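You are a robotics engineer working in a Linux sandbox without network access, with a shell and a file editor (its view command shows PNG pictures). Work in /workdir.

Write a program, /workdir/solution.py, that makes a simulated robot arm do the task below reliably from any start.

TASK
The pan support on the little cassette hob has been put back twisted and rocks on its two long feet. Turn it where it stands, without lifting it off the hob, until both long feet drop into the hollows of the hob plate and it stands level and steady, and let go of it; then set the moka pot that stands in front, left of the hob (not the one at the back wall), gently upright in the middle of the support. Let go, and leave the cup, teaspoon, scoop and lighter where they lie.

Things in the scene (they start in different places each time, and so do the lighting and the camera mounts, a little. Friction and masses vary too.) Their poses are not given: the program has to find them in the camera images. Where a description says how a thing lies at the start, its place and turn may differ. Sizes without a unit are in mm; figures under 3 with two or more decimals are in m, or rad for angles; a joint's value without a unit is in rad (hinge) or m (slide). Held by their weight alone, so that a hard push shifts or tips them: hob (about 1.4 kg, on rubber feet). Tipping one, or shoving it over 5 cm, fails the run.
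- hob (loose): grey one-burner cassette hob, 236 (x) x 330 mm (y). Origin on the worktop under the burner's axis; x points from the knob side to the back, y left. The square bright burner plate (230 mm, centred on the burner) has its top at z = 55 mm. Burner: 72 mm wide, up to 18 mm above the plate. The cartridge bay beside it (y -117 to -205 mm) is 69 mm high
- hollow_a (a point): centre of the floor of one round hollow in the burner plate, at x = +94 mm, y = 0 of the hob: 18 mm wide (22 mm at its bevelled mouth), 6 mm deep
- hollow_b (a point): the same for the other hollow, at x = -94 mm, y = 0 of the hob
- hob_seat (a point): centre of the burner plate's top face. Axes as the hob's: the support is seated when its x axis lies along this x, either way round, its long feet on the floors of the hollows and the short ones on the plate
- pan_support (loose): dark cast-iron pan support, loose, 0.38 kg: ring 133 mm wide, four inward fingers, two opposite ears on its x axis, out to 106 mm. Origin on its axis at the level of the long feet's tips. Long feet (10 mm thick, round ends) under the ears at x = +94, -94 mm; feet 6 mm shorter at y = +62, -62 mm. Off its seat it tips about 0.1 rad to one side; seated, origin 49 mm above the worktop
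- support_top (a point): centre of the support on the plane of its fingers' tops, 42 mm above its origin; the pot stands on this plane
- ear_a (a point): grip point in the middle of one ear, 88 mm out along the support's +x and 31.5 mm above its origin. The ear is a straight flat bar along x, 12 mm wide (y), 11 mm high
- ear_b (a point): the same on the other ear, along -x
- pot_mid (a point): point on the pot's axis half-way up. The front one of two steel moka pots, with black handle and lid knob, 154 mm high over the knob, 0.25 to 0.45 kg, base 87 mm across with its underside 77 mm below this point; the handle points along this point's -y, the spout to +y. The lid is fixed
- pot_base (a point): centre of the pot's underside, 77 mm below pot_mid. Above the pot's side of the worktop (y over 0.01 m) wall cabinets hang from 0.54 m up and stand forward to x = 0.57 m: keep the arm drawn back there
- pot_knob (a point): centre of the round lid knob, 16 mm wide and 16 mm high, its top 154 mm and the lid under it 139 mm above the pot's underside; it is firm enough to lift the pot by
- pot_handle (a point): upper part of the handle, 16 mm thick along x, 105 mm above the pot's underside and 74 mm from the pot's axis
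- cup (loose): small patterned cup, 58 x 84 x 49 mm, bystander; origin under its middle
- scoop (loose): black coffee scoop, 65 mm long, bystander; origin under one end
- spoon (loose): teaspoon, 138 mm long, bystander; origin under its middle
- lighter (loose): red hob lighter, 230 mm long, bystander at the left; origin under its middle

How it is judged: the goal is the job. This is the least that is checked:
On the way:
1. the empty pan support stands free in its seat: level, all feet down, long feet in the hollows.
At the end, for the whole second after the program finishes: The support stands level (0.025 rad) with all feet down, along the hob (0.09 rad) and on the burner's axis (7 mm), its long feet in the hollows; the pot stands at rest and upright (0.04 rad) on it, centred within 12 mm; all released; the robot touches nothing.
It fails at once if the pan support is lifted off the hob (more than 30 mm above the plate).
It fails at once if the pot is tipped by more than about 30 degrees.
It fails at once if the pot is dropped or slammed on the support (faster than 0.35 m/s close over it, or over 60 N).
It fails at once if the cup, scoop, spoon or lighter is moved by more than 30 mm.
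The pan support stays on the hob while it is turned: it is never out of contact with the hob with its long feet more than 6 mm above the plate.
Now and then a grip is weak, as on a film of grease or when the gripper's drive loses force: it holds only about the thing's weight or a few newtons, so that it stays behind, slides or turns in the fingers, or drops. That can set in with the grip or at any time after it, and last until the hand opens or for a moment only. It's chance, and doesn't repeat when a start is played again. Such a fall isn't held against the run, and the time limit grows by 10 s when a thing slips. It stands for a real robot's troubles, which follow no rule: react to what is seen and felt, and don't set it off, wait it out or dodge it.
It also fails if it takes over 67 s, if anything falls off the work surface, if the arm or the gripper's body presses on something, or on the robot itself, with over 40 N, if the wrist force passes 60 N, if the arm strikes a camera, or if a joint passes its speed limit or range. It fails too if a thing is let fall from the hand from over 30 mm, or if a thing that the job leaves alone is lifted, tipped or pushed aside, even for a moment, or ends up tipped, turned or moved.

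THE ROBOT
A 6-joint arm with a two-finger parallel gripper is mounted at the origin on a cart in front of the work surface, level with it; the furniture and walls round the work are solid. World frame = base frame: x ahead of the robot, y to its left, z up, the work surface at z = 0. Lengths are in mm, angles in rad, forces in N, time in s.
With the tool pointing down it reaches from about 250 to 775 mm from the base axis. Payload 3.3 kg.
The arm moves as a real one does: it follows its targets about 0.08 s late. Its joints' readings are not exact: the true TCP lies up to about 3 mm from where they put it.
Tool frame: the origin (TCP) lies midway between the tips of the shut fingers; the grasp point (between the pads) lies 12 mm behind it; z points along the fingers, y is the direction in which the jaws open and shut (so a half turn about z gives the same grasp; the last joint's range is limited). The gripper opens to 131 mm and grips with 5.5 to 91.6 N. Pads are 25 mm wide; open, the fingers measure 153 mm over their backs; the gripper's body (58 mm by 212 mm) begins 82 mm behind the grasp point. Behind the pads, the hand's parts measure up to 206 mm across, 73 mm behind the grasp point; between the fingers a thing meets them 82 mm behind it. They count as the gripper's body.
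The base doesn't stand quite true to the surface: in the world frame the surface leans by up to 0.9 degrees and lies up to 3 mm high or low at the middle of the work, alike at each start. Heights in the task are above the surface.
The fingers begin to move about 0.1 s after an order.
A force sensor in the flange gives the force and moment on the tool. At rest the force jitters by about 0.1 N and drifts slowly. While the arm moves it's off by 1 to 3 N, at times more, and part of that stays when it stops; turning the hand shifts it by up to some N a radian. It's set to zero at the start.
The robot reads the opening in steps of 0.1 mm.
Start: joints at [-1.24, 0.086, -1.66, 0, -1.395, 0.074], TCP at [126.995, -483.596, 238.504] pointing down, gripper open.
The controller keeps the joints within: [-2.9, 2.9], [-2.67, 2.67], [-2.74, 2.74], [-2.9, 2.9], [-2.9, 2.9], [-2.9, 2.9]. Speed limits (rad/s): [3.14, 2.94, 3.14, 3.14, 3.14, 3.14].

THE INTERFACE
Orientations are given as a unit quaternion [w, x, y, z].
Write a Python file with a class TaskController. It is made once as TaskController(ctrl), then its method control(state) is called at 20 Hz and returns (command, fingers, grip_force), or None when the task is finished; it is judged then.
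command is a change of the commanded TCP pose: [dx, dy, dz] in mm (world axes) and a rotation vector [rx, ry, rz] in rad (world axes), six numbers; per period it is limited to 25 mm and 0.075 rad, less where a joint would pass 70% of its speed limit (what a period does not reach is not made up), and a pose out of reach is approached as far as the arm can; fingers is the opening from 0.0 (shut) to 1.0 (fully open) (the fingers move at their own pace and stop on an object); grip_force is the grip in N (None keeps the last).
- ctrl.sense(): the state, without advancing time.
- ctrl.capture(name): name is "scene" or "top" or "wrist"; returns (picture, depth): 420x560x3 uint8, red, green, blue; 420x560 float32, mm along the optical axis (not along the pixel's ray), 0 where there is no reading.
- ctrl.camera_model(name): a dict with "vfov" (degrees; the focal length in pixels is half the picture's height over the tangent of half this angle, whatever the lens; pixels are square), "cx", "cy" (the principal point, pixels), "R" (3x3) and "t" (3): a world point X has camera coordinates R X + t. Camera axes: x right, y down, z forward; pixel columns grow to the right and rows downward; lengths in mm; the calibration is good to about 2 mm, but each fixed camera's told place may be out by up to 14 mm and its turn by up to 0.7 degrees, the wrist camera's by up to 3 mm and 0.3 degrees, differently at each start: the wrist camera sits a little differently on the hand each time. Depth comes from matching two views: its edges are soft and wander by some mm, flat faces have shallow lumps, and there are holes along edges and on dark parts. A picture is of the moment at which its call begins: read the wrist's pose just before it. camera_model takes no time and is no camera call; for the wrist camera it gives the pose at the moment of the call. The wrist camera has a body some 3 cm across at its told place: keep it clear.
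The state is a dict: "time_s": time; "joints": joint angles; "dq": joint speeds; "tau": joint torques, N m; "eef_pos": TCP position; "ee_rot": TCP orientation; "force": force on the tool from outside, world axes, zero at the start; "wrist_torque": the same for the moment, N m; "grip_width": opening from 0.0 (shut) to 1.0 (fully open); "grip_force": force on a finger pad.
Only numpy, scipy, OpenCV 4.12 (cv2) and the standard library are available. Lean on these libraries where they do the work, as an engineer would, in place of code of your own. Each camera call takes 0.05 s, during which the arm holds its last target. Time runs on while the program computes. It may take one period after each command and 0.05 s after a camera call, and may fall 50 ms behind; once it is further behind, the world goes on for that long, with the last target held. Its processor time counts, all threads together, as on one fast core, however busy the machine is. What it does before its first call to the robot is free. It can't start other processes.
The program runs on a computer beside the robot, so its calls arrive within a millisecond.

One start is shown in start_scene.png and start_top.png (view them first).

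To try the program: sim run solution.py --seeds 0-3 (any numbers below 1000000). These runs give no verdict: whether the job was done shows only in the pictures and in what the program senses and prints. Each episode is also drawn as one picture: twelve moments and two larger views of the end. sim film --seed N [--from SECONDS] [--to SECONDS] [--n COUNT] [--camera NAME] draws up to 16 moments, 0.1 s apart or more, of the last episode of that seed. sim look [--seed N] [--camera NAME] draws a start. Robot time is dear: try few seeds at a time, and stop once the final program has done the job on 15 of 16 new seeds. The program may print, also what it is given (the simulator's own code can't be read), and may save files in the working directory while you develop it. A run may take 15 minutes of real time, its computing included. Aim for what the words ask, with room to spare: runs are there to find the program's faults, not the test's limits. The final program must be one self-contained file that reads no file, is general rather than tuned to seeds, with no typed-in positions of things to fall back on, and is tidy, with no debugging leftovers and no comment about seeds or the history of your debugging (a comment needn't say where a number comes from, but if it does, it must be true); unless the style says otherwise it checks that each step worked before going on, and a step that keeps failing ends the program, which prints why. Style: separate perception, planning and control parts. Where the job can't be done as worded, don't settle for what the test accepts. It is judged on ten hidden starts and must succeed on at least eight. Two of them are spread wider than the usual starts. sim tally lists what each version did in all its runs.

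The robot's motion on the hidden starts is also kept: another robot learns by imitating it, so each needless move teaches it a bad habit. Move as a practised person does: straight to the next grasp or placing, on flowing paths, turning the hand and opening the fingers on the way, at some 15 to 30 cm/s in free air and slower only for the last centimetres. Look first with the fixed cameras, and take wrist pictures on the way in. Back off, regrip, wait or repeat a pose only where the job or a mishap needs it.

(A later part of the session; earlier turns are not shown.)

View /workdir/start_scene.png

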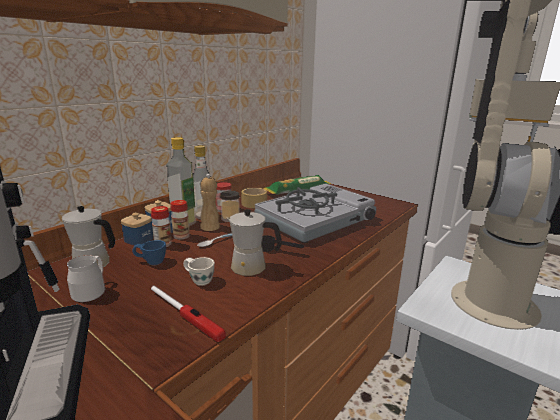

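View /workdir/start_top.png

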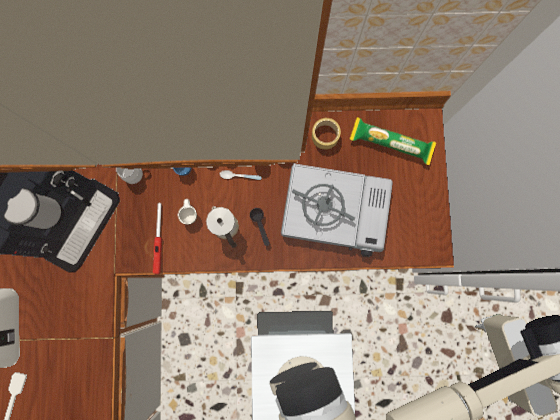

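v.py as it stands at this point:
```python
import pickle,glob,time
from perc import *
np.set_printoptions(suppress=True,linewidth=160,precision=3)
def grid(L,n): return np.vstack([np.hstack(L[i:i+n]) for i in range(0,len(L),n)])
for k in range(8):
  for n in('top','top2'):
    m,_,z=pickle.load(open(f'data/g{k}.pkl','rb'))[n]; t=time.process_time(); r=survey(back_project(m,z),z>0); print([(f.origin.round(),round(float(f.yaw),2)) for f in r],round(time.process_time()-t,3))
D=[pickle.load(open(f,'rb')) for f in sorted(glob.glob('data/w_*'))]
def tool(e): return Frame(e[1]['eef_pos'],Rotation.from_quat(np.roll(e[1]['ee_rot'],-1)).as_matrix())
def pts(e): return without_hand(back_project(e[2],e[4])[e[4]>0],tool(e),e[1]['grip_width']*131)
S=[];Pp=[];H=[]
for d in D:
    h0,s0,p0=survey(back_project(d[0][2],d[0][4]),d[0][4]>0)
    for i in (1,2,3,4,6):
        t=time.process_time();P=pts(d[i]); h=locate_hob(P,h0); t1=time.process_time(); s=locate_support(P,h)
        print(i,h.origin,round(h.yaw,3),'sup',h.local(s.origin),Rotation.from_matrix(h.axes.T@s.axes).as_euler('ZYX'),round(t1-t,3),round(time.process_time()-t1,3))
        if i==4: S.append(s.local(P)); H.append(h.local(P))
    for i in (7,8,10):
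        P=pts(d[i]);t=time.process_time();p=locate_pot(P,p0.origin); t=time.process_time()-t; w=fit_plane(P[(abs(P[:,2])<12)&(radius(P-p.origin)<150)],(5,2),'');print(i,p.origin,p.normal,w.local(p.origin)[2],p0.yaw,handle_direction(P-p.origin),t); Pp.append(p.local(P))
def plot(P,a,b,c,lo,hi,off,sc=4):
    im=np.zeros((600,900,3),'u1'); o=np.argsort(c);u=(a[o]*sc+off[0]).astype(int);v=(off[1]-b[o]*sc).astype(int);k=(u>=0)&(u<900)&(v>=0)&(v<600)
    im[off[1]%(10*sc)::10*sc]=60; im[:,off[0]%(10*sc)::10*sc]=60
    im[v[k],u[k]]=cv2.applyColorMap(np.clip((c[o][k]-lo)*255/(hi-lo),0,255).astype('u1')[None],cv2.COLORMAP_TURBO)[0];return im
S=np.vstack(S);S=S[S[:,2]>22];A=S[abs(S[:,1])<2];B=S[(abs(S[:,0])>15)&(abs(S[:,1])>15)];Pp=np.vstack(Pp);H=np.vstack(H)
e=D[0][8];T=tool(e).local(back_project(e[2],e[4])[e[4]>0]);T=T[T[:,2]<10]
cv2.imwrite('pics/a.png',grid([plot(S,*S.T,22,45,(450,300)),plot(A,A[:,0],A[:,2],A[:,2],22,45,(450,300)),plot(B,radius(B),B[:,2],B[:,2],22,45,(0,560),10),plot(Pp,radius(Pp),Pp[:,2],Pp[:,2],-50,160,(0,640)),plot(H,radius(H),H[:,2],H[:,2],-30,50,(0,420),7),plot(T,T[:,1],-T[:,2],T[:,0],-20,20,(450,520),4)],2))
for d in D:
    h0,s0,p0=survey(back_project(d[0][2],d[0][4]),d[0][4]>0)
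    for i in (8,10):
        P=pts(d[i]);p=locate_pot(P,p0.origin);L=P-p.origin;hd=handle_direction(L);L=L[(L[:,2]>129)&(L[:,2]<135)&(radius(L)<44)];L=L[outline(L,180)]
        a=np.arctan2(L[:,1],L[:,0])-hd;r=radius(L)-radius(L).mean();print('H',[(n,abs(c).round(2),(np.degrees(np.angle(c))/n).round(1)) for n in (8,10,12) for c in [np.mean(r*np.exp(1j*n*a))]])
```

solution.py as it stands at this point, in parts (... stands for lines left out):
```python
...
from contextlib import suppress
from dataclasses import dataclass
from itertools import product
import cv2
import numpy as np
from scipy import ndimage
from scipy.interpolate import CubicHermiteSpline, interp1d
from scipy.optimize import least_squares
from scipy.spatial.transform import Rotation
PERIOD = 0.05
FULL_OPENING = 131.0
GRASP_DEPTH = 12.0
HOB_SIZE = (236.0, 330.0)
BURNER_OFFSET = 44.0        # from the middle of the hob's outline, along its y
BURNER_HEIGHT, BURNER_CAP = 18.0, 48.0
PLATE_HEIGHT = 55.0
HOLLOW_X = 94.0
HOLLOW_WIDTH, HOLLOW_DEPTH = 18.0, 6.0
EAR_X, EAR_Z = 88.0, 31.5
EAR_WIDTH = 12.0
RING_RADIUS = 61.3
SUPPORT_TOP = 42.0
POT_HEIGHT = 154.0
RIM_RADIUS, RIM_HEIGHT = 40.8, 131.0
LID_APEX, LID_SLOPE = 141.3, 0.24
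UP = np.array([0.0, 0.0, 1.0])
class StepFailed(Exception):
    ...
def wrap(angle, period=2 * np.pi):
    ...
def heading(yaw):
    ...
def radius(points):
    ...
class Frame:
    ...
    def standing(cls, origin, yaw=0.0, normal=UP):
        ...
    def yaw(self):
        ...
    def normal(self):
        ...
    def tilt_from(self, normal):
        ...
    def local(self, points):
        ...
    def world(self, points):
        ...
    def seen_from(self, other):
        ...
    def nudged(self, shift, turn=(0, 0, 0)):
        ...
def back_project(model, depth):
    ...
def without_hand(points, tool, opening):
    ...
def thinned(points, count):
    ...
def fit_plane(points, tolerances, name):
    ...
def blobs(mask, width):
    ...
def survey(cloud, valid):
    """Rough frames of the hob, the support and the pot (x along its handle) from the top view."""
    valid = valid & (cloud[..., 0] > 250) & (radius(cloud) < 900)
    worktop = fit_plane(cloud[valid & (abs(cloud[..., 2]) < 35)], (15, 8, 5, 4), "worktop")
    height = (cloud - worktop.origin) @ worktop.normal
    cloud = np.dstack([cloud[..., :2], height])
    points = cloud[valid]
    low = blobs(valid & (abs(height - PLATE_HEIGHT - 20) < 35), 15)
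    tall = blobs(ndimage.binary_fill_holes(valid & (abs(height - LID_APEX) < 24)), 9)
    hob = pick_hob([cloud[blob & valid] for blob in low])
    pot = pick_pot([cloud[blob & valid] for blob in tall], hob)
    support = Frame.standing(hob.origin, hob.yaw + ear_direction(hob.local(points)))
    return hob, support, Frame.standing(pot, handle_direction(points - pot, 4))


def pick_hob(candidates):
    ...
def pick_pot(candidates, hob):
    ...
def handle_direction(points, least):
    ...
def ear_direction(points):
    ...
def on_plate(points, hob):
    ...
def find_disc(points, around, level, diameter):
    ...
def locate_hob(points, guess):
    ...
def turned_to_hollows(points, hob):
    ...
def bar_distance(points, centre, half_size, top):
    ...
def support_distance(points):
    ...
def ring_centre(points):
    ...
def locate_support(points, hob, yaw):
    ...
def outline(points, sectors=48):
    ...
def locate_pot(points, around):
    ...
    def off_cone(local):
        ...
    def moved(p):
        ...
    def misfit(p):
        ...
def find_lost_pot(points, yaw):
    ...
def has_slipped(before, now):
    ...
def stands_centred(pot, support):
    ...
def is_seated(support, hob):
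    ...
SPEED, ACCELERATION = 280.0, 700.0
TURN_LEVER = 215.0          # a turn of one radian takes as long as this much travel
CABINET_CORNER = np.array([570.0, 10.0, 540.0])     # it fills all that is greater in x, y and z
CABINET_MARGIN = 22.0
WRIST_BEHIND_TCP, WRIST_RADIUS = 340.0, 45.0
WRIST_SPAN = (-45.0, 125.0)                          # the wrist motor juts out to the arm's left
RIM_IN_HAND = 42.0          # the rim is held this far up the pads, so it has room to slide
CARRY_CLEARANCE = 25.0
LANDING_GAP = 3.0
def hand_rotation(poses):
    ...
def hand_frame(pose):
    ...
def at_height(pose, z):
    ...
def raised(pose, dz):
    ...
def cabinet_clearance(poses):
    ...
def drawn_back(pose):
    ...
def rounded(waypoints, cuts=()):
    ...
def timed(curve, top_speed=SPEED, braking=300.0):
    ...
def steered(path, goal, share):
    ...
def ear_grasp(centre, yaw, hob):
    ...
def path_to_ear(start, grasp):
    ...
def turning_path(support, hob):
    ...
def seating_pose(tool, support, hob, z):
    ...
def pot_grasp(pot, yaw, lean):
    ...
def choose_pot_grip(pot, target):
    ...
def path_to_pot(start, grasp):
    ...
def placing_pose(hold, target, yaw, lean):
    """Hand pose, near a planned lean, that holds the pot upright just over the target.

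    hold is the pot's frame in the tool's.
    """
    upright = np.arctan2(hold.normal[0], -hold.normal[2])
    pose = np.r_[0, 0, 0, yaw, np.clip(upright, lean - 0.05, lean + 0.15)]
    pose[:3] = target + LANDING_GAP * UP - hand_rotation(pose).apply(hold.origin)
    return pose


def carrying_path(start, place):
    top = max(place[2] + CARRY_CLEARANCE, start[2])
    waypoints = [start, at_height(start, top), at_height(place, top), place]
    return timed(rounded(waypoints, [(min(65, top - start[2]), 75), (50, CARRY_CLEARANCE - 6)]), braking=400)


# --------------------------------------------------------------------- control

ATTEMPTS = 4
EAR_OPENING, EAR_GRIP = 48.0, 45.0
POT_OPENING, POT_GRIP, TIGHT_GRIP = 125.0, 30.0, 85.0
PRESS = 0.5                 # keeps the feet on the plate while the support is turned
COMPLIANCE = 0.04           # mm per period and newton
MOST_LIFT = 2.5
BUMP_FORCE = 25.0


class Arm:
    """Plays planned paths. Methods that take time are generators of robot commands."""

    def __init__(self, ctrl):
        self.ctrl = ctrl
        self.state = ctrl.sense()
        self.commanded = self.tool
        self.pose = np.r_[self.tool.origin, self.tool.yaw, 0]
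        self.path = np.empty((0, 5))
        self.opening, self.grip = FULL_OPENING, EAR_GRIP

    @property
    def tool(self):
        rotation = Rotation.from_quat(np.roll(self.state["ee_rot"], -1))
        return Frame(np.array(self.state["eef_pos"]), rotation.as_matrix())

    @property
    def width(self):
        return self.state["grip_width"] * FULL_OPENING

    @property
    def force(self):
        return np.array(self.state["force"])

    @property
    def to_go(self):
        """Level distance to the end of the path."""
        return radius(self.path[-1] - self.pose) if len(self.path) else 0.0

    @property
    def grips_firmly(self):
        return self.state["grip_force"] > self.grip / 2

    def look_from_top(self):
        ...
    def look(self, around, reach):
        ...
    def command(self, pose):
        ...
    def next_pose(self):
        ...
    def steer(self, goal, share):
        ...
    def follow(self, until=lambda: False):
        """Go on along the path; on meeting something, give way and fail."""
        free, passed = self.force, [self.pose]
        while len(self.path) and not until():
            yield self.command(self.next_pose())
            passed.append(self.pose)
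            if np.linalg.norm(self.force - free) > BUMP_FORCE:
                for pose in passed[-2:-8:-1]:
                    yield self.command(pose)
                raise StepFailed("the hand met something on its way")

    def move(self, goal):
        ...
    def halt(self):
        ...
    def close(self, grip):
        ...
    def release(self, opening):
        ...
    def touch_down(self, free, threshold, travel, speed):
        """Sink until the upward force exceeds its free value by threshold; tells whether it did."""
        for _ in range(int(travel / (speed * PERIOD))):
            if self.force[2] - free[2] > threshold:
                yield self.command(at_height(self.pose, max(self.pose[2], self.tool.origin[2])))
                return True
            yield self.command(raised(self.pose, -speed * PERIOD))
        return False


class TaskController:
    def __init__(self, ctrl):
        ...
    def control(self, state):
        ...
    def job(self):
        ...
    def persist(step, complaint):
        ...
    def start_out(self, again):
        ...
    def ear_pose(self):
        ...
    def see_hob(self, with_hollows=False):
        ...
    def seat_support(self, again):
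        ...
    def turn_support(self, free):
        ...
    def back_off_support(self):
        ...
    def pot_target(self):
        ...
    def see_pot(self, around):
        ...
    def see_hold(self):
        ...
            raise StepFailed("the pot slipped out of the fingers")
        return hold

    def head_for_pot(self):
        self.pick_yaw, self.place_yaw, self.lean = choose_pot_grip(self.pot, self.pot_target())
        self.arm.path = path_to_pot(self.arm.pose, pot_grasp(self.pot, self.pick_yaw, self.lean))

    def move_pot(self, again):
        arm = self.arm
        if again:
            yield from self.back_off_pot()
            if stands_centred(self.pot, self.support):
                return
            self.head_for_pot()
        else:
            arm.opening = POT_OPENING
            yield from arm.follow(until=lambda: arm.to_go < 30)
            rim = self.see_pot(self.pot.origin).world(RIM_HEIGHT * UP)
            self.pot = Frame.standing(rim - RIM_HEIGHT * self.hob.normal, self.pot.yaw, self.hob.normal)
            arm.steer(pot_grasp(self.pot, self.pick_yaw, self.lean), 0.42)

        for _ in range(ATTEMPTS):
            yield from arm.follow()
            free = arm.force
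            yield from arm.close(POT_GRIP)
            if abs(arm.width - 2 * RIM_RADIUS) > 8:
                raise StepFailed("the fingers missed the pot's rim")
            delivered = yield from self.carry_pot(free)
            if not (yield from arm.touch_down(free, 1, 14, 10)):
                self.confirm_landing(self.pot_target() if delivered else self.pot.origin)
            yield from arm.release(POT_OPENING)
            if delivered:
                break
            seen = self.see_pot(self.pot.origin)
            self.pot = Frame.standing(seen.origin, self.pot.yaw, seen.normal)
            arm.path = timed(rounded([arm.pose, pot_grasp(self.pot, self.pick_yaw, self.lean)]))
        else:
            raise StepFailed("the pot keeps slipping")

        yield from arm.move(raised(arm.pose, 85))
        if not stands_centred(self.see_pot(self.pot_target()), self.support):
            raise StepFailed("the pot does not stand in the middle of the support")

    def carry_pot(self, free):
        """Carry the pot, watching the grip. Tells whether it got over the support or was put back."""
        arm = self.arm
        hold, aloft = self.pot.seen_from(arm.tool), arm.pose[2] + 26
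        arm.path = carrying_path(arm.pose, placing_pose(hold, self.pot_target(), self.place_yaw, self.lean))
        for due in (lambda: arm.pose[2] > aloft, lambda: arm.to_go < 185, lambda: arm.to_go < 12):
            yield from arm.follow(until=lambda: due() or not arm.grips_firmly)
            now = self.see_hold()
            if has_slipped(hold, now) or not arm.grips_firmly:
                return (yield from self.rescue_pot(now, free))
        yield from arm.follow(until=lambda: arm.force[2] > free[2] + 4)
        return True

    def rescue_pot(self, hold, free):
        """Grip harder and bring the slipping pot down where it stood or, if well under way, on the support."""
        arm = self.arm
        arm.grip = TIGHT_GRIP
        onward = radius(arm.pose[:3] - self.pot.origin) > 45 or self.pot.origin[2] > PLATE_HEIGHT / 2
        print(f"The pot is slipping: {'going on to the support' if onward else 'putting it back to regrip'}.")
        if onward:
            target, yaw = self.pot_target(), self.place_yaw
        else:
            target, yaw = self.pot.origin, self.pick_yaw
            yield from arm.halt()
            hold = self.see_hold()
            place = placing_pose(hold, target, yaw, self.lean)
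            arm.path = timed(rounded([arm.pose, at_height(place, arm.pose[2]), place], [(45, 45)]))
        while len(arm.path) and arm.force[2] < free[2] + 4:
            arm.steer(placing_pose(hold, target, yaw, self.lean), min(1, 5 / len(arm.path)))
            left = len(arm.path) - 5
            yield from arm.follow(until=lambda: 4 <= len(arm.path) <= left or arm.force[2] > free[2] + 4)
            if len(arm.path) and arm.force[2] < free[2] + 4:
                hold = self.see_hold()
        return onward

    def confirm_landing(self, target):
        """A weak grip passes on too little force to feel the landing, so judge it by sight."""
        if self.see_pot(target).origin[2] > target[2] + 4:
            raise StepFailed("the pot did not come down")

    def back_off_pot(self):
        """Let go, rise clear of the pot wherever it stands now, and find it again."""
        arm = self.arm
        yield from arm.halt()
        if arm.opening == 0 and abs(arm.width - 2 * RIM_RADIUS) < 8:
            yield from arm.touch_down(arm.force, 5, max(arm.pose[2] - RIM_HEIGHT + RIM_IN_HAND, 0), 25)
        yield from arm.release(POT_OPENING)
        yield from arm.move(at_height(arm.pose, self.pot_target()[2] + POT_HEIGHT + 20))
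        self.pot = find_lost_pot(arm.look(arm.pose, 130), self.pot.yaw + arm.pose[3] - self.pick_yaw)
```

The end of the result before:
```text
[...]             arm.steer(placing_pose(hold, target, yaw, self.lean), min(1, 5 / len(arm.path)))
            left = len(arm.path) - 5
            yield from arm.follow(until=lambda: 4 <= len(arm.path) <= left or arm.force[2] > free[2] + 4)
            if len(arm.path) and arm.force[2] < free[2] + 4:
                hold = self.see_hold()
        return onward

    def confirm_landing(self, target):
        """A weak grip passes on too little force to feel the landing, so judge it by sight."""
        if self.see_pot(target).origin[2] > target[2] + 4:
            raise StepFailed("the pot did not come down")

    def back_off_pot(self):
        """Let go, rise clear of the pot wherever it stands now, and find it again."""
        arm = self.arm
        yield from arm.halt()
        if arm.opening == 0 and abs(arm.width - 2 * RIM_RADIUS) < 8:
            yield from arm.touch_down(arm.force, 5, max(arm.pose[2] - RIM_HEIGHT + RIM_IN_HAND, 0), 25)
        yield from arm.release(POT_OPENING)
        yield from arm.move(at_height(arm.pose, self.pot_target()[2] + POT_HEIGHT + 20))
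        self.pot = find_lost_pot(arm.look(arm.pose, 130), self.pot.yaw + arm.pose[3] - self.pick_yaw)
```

```bash
cd /workdir; python3 - <<'E'
s=open('solution.py').read()
def rep(a,b):
    global s
    assert s.count(a)==1,a
    s=s.replace(a,b)
rep("if np.linalg.norm(self.force - free) > BUMP_FORCE:","if np.linalg.norm(self.force - free) > BUMP_FORCE and not until():")
rep("lean - 0.05, lean + 0.15","lean - 0.02, lean + 0.15")
rep("valid & (abs(height - PLATE_HEIGHT - 20) < 35)","valid & (height > PLATE_HEIGHT - 11) & (height < 2 * PLATE_HEIGHT)")
rep("PRESS = 0.5                 # keeps","PRESS = 0.5                 # with its weight, keeps")
s=s[:s.index("    def move_pot")]+'''    def move_pot(self, again):
        arm = self.arm
        if again:
            yield from self.back_off_pot()
            if stands_centred(self.pot, self.support):
                return
            self.head_for_pot()
        else:
            arm.opening = POT_OPENING
            yield from arm.follow(until=lambda: arm.to_go < 30)
            self.aim_at_pot()
        yield from self.transfer_pot()
        yield from arm.move(raised(arm.pose, 85))
        if not stands_centred(self.see_pot(self.pot_target()), self.support):
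            raise StepFailed("the pot does not stand in the middle of the support")

    def aim_at_pot(self):
        """Steer for the pot, which stands on the worktop, as the wrist camera shows it."""
        rim = self.see_pot(self.pot.origin).world(RIM_HEIGHT * UP)
        self.pot = Frame.standing(rim - RIM_HEIGHT * self.hob.normal, self.pot.yaw, self.hob.normal)
        self.arm.steer(pot_grasp(self.pot, self.pick_yaw, self.lean), 0.42)

    def transfer_pot(self):
        """Grip, carry, set down and let go; grip afresh if the pot had to be put back."""
        arm = self.arm
        for _ in range(ATTEMPTS):
            yield from arm.follow()
            free = arm.force
            yield from arm.close(POT_GRIP)
            if abs(arm.width - 2 * RIM_RADIUS) > 8:
                raise StepFailed("the fingers missed the pot's rim")
            delivered = yield from self.carry_pot(free)
            if not (yield from arm.touch_down(free, 1.8, 12, 10)):
                self.confirm_landing(self.pot_target() if delivered else self.pot.origin)
            yield from arm.release(POT_OPENING)
            if delivered:
                return
            self.aim_at_pot()
        raise StepFailed("the pot keeps slipping")

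    def carry_pot(self, free):
        """Carry the pot, watching the grip. Tells whether it got over the support or was put back."""
        arm = self.arm

        def landed():
            return arm.to_go < 12 and arm.force[2] > free[2] + 4

        hold, aloft = self.pot.seen_from(arm.tool), arm.pose[2] + 26
        arm.path = carrying_path(arm.pose, placing_pose(hold, self.pot_target(), self.place_yaw, self.lean))
        for due in (lambda: arm.pose[2] > aloft, lambda: arm.to_go < 185, lambda: arm.to_go < 12):
            yield from arm.follow(until=lambda: due() or not arm.grips_firmly)
            now = self.see_hold()
            if has_slipped(hold, now) or not arm.grips_firmly:
                return (yield from self.rescue_pot(now, landed))
        yield from arm.follow(until=landed)
        return True

    def rescue_pot(self, hold, landed):
        """Grip harder and bring the slipping pot down where it stood or, if well under way, on the support."""
        arm = self.arm
        arm.grip = TIGHT_GRIP
        onward = radius(arm.pose[:3] - self.pot.origin) > 45 or self.pot.origin[2] > PLATE_HEIGHT / 2
        print(f"The pot is slipping: {'going on to the support' if onward else 'putting it back to regrip'}.")
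        if onward:
            target, yaw = self.pot_target(), self.place_yaw
        else:
            target, yaw = self.pot.origin, self.pick_yaw
            yield from arm.halt()
            hold = self.see_hold()
            place = placing_pose(hold, target, yaw, self.lean)
            arm.path = timed(rounded([arm.pose, at_height(place, arm.pose[2]), place], [(45, 45)]))
        while True:
            arm.steer(placing_pose(hold, target, yaw, self.lean), WATCH_PERIODS / max(len(arm.path), WATCH_PERIODS))
            left = len(arm.path) - WATCH_PERIODS
            yield from arm.follow(until=lambda: WATCH_PERIODS <= len(arm.path) <= left or landed())
            if not len(arm.path) or landed():
                return onward
            hold = self.see_hold()

    def confirm_landing(self, target):
        """A weak grip passes on too little force to feel the landing, so judge it by sight."""
        if self.see_pot(target).origin[2] > target[2] + 4:
            raise StepFailed("the pot did not come down")

    def back_off_pot(self):
        """Set the pot down if it is still held, let go, rise clear and find it again."""
        arm = self.arm
        yield from arm.halt()
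        if arm.holds_something:
            yield from arm.touch_down(arm.force, 4, arm.pose[2] - RIM_HEIGHT + RIM_IN_HAND, 20)
        yield from arm.release(POT_OPENING)
        yield from arm.move(at_height(arm.pose, self.pot_target()[2] + POT_HEIGHT + 20))
        self.pot = find_lost_pot(arm.look(arm.pose, 130), self.pot.yaw + arm.pose[3] - self.pick_yaw)
'''
rep("BUMP_FORCE = 25.0","BUMP_FORCE = 25.0\nWATCH_PERIODS = 5           # between looks at a slipping pot")
rep('''    @property
    def grips_firmly''','''    @property
    def holds_something(self):
        return self.width > 8 and self.state["grip_force"] > 0.5

    @property
    def grips_firmly''')
rep('''tells whether it did."""
''','''tells whether it did."""
        self.path = self.path[:0]
''')
open('solution.py','w').write(s)
E
cat > st.py <<'E'
import solution as S,pickle,time
from solution import *
hd=S.handle_direction
def h2(p,l): print(int(((abs(radius(p)-68)<14)&(abs(p[:,2]-115)<22)).sum()),end=' '); return hd(p,l)
S.handle_direction=h2
for k in range(8):
    m,_,z=pickle.load(open(f'data/g{k}.pkl','rb'))['top']; r=survey(back_project(m,z),z>0); print(r[0].origin.round(),round(r[0].yaw,3))
g=np.random.default_rng(0);R=[]
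for i in range(300):
    hob=Frame.standing([g.uniform(480,590),g.uniform(-260,-10),58],g.uniform(-.35,.35)); tw=g.choice([-1,1])*g.uniform(.4,1.57)
    pot=Frame.standing([g.uniform(400,525),g.uniform(max(130,hob.origin[1]+220),340),0],g.uniform(-3.14,3.14))
    try:
        a=path_to_ear(np.array([127,-484,238,-1.31,0]),ear_grasp(hob.origin,hob.yaw+tw,hob)); T=hob.world(36*UP)
        t=time.process_time();py,pl,le=choose_pot_grip(pot,T);t=time.process_time()-t
        gr=pot_grasp(pot,py,le); b=path_to_pot(raised(ear_grasp(hob.origin,hob.yaw,hob),-6),gr)
        c=carrying_path(gr,placing_pose(pot.seen_from(hand_frame(gr)),T,pl,le))
        R.append([cabinet_clearance(p) for p in(a,b,c)]+[le,t,max(abs(np.diff(p[:,3])).max() for p in (a,b,c))])
        if min(R[-1][:3])<15: print('low',hob.origin.round(),pot.origin.round(),np.round(R[-1],2))
    except StepFailed as e: print(e,hob.origin.round(),round(hob.yaw+tw,2),pot.origin.round())
print(np.percentile(R,[0,50,100],axis=0).round(3))
E
OMP_NUM_THREADS=1 python3 st.py
```

```text
27 [ 532. -173.   55.] 0.014
30 [ 562. -158.   55.] -0.208
32 [ 559. -180.   55.] -0.255
26 [549. -55.  55.] 0.203
34 [ 537. -117.   55.] -0.122
34 [ 544. -174.   55.] -0.228
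21 [ 519. -173.   55.] -0.068
32 [ 558. -132.   55.] -0.148
low [ 590. -172.   58.] [494. 222.   0.] [1.0147e+02 8.7500e+00 2.8500e+01 4.2000e-01 1.0000e-02 6.0000e-02]
low [ 584. -122.   58.] [495. 246.   0.] [2.382e+01 1.169e+01 3.111e+01 4.200e-01 1.000e-02 1.000e-02]
low [ 587. -186.   58.] [515. 291.   0.] [1.4985e+02 1.3180e+01 1.9820e+01 3.4000e-01 1.0000e-02 7.0000e-02]
[[2.01030e+01 8.75400e+00 1.69530e+01 1.00000e-01 0.00000e+00 2.00000e-03]
 [5.42670e+01 4.91780e+01 3.50400e+01 1.80000e-01 2.00000e-03 4.20000e-02]
 [2.23658e+02 1.23629e+02 6.84290e+01 4.20000e-01 1.10000e-02 6.50000e-02]]
```

```bash
cd /workdir; (sim run solution.py --seeds 100-103 | tee f1.log | sed 's/peaks (.*limit)//' | grep -v drawn); [ $(grep -c Done f1.log) = 4 ] && sim run solution.py --seeds 104-115 | tee f2.log | sed 's/peaks (.*limit)//' | grep -v drawn
python3 - <<'E'
import re,cv2,numpy as np
F=re.findall(r'/workdir/\S+png',open('f1.log').read()+open('f2.log').read())
L=[]
for f in F:
    i=cv2.imread(f); L.append(np.hstack([cv2.resize(i[60:200,40:230],(305,225)),cv2.resize(i[510:650,940:1130],(305,225)),cv2.resize(i[675:,:600],(300,225))]))
cv2.imwrite('pics/a.png',np.vstack([np.hstack(L[i:i+2]) for i in range(0,16,2)]))
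E
```

View /workdir/pics/a.png

```text
seed 100: ran (14.9 s)
  : {'wrist_N': 12.16, 'joint_speed': 0.33}
  printed:
    The pot is slipping: going on to the support.
    Done: the support is seated and the pot stands on it.
seed 101: ran (15.0 s)
  : {'wrist_N': 10.17, 'joint_speed': 0.34}
  printed:
    Done: the support is seated and the pot stands on it.
seed 102: ran (15.7 s)
  : {'wrist_N': 7.86, 'joint_speed': 0.37}
  printed:
    Done: the support is seated and the pot stands on it.
seed 103: ran (18.0 s)
  : {'wrist_N': 9.8, 'joint_speed': 0.38}
  printed:
    Attempt 1 failed: the ear twisted in the fingers.
    Done: the support is seated and the pot stands on it.
4 run
seed 104: ran (15.3 s)
  : {'wrist_N': 11.96, 'joint_speed': 0.37}
  printed:
    Done: the support is seated and the pot stands on it.
seed 105: ran (15.05 s)
  : {'wrist_N': 8.56, 'joint_speed': 0.37}
  printed:
    Done: the support is seated and the pot stands on it.
seed 106: ran (13.85 s)
  : {'wrist_N': 11.21, 'joint_speed': 0.36}
  printed:
    Done: the support is seated and the pot stands on it.
seed 107: ran (14.1 s)
  : {'wrist_N': 12.52, 'joint_speed': 0.29}
  printed:
    Done: the support is seated and the pot stands on it.
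seed 108: ran (14.45 s)
  : {'wrist_N': 11.36, 'joint_speed': 0.36}
  printed:
    Done: the support is seated and the pot stands on it.
seed 109: ran (16.05 s)
  : {'wrist_N': 11.42, 'joint_speed': 0.38}
  printed:
    Done: the support is seated and the pot stands on it.
seed 110: ran (14.7 s)
  : {'wrist_N': 11.01, 'joint_speed': 0.37}
  printed:
    Done: the support is seated and the pot stands on it.
seed 111: ran (13.95 s)
  : {'wrist_N': 11.44, 'joint_speed': 0.3}
  printed:
    Done: the support is seated and the pot stands on it.
seed 112: ran (14.1 s)
  : {'wrist_N': 8.39, 'joint_speed': 0.37}
  printed:
    Done: the support is seated and the pot stands on it.
seed 113: ran (15.15 s)
  : {'wrist_N': 11.03, 'joint_speed': 0.34}
  printed:
    Done: the support is seated and the pot stands on it.
seed 114: ran (15.6 s)
  : {'wrist_N': 11.32, 'joint_speed': 0.4}
  printed:
    Done: the support is seated and the pot stands on it.
seed 115: ran (15.15 s)
  : {'wrist_N': 12.32, 'joint_speed': 0.35}
  printed:
    Done: the support is seated and the pot stands on it.
12 run
```

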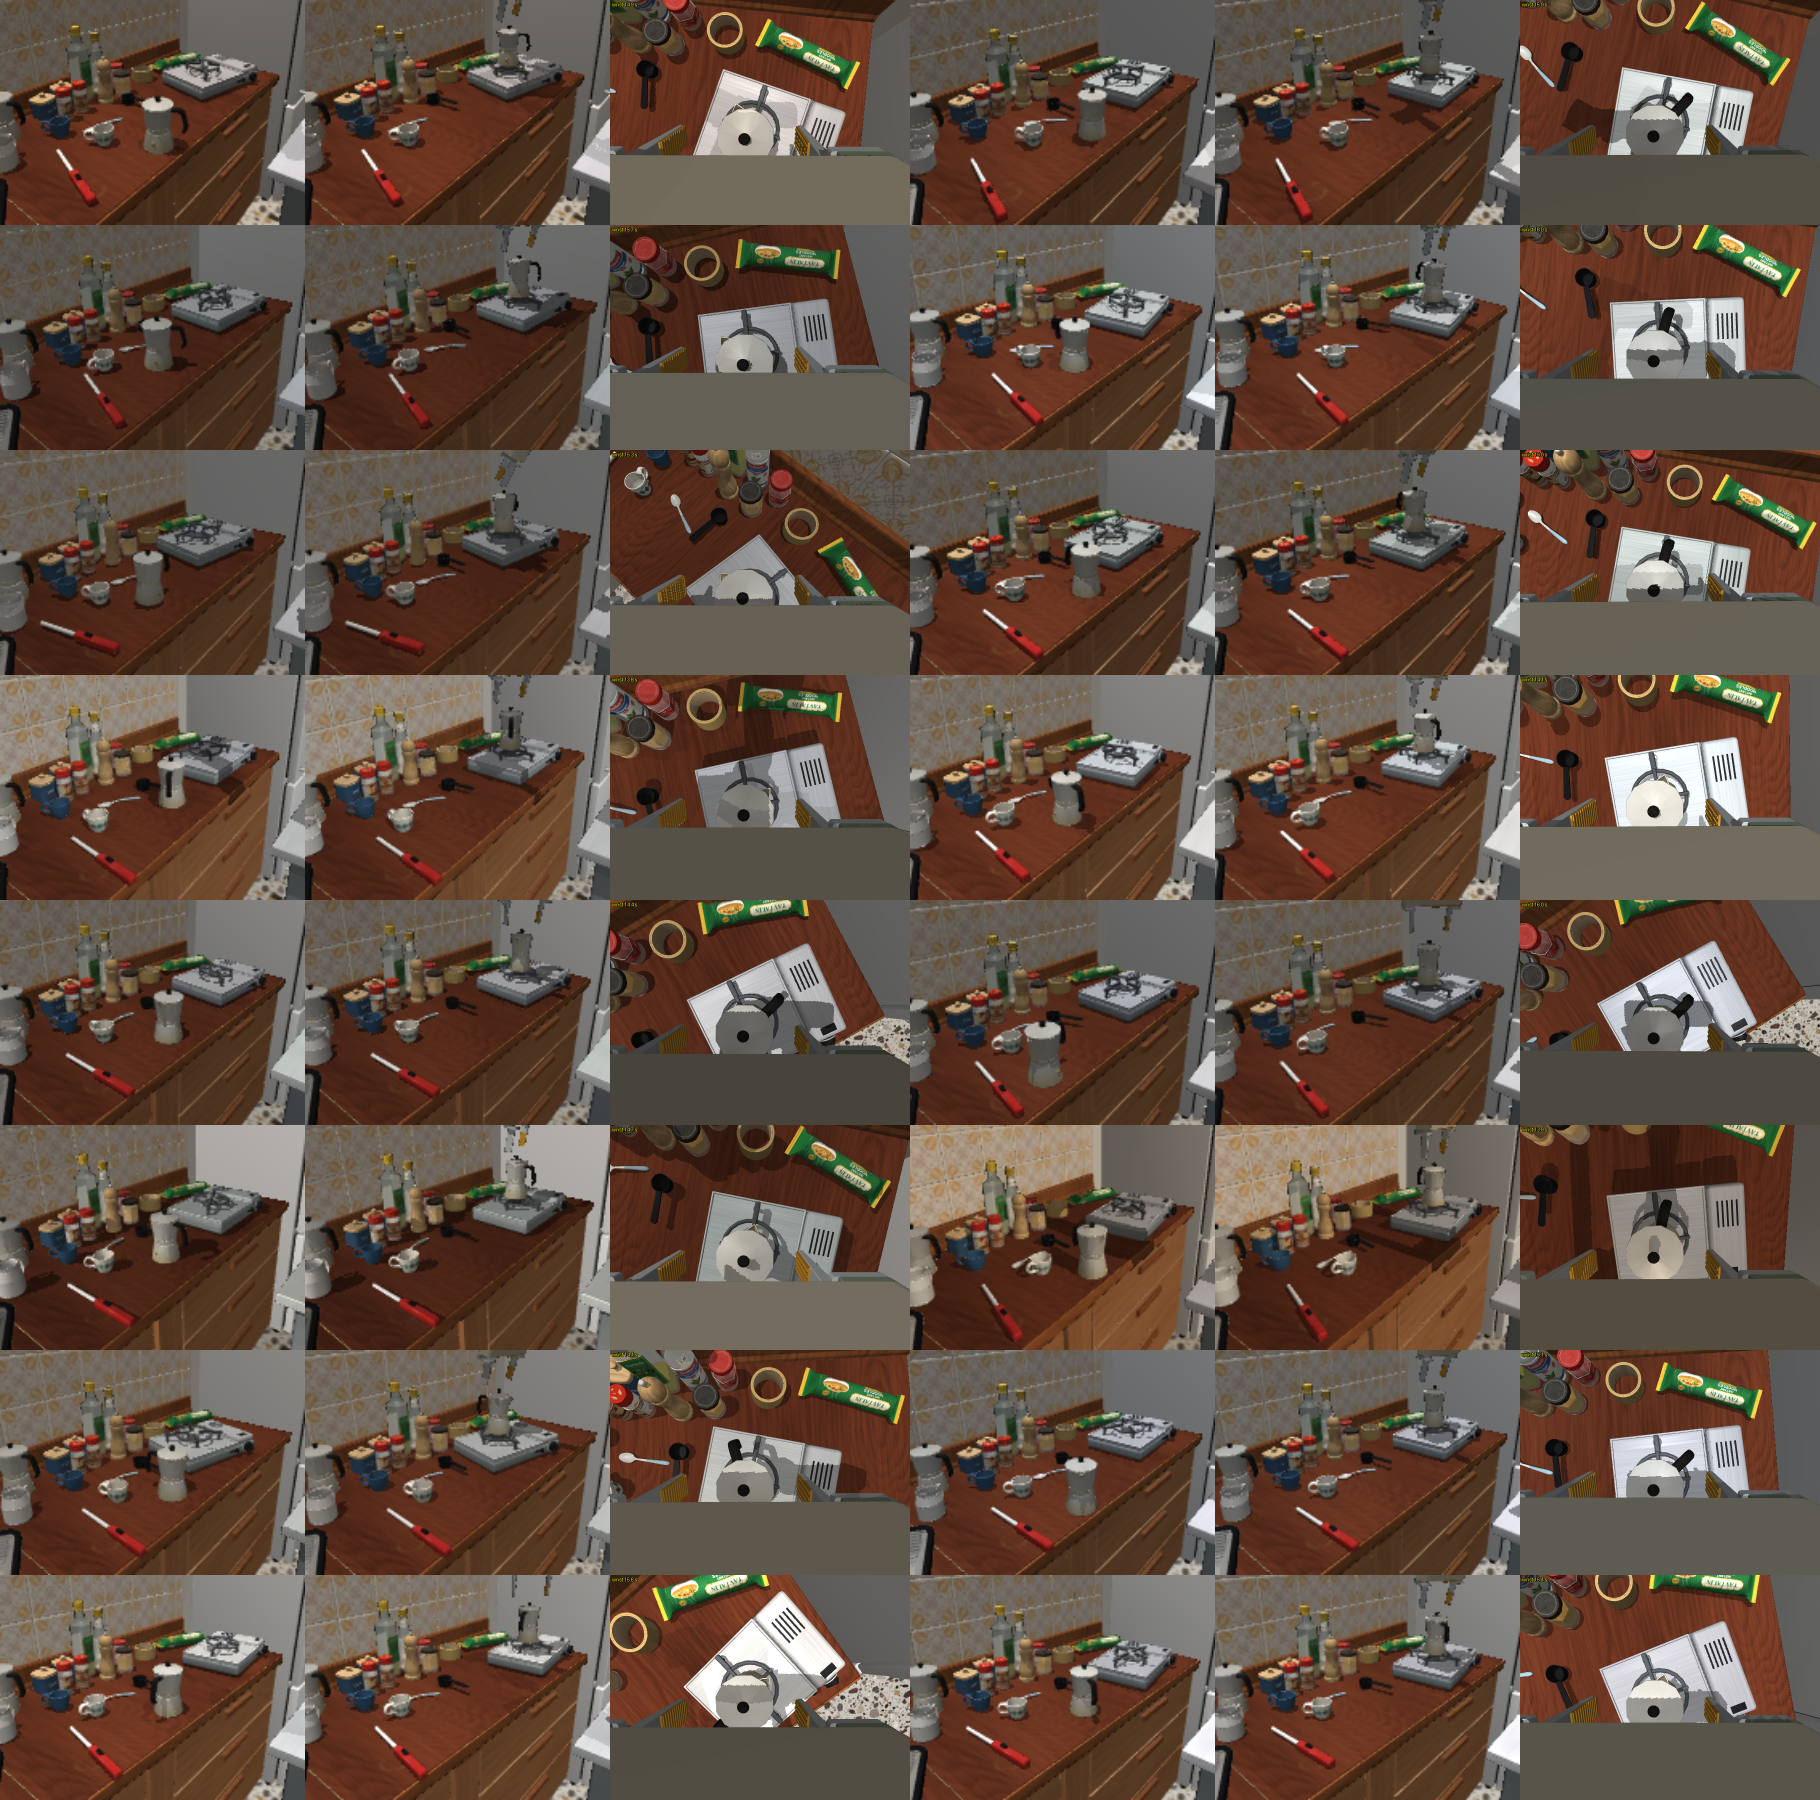

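```bash
cd /workdir; sim film --seed 100 --from 9 --to 13 --n 12 --camera wrist >o1; sim film --seed 103 --from 3 --to 9.5 --n 12 --camera wrist > o2; python3 -c "
import cv2,re,numpy as np
cv2.imwrite('pics/a.png',np.vstack([cv2.imread(re.search(r'/workdir\S+png',open(f).read())[0]) for f in ('o1','o2')]))"; grep -nE "print|#|open\(|seed" solution.py; sim tally | tail -20
```

View /workdir/pics/a.png

```text
23:BURNER_OFFSET = 44.0        # from the middle of the hob's outline, along its y
94:# ------------------------------------------------------------------ perception
340:# -------------------------------------------------------------------- planning
343:TURN_LEVER = 215.0          # a turn of one radian takes as long as this much travel
345:CABINET_CORNER = np.array([570.0, 10.0, 540.0])     # it fills all that is greater in x, y and z
348:WRIST_SPAN = (-45.0, 125.0)                          # the wrist motor juts out to the arm's left
350:RIM_IN_HAND = 42.0          # the rim is held this far up the pads, so it has room to slide
508:# --------------------------------------------------------------------- control
513:PRESS = 0.5                 # with its weight, keeps the feet on the plate while the support is turned
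514:COMPLIANCE = 0.04           # mm per period and newton
517:WATCH_PERIODS = 5           # between looks at a slipping pot
649:            print(f"Stopped: {reason}.")
656:        print("Done: the support is seated and the pot stands on it.")
664:                print(f"Attempt {attempt + 1} failed: {reason}.")
675:    # The pan support
746:    # The pot
827:        print(f"The pot is slipping: {'going on to the support' if onward else 'putting it back to regrip'}.")
version 1, grab.py: 8 runs, on seeds 0-7; peak wrist force 0 N, highest fall 0 mm, largest shift of a thing to be left alone 0 mm
version 2, g2.py: 3 runs, on seeds 0-2; peak wrist force 3 N, highest fall 0 mm, largest shift of a thing to be left alone 0 mm
version 3, dev.py: 1 runs, on seeds 2; peak wrist force 12 N, highest fall 0 mm, largest shift of a thing to be left alone 0 mm
version 4, dev.py: 1 runs, on seeds 2; peak wrist force 12 N, highest fall 0 mm, largest shift of a thing to be left alone 0 mm
version 5, dev.py: 8 runs, on seeds 0-7; peak wrist force 1 N, highest fall 0 mm, largest shift of a thing to be left alone 0 mm
version 6, dev.py: 14 runs, on seeds 0-13; peak wrist force 22 N, highest fall 0 mm, largest shift of a thing to be left alone 0 mm
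version 7, dev.py: 4 runs, on seeds 0-3; peak wrist force 12 N, highest fall 81 mm, largest shift of a thing to be left alone 0 mm
version 8, dev.py: 4 runs, on seeds 0-3; peak wrist force 31 N, highest fall 26 mm, largest shift of a thing to be left alone 0 mm
version 9, solution.py as it stands: 16 runs, on seeds 100-115; peak wrist force 12 N, highest fall 0 mm, largest shift of a thing to be left alone 0 mm
```

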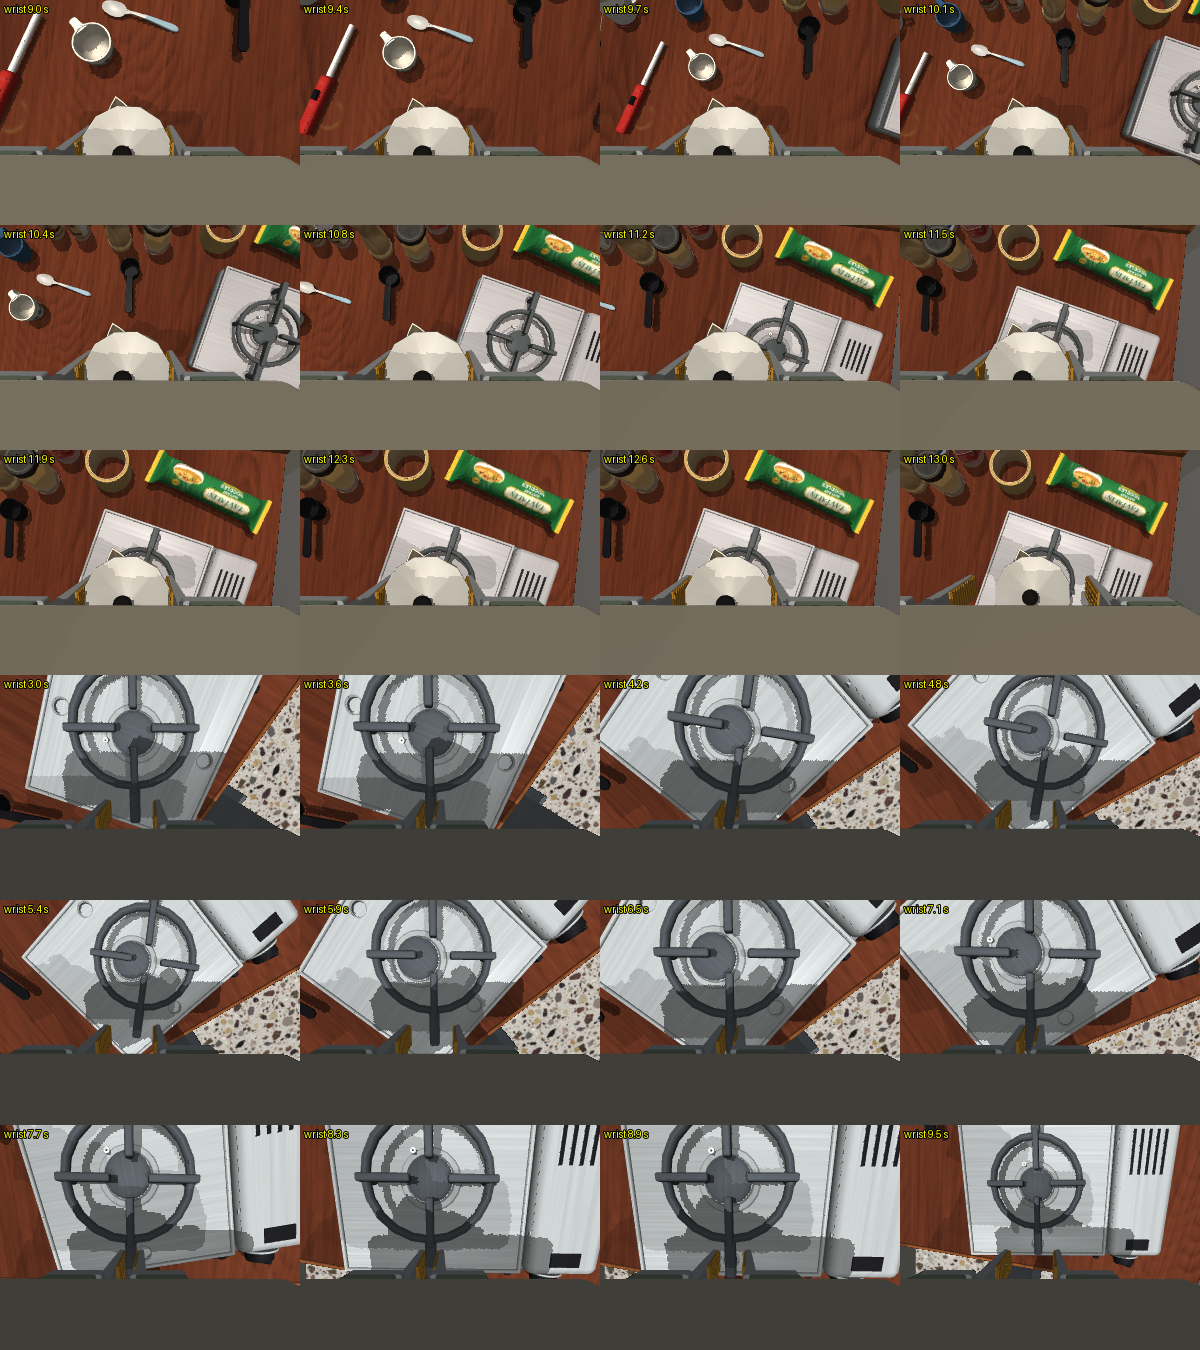

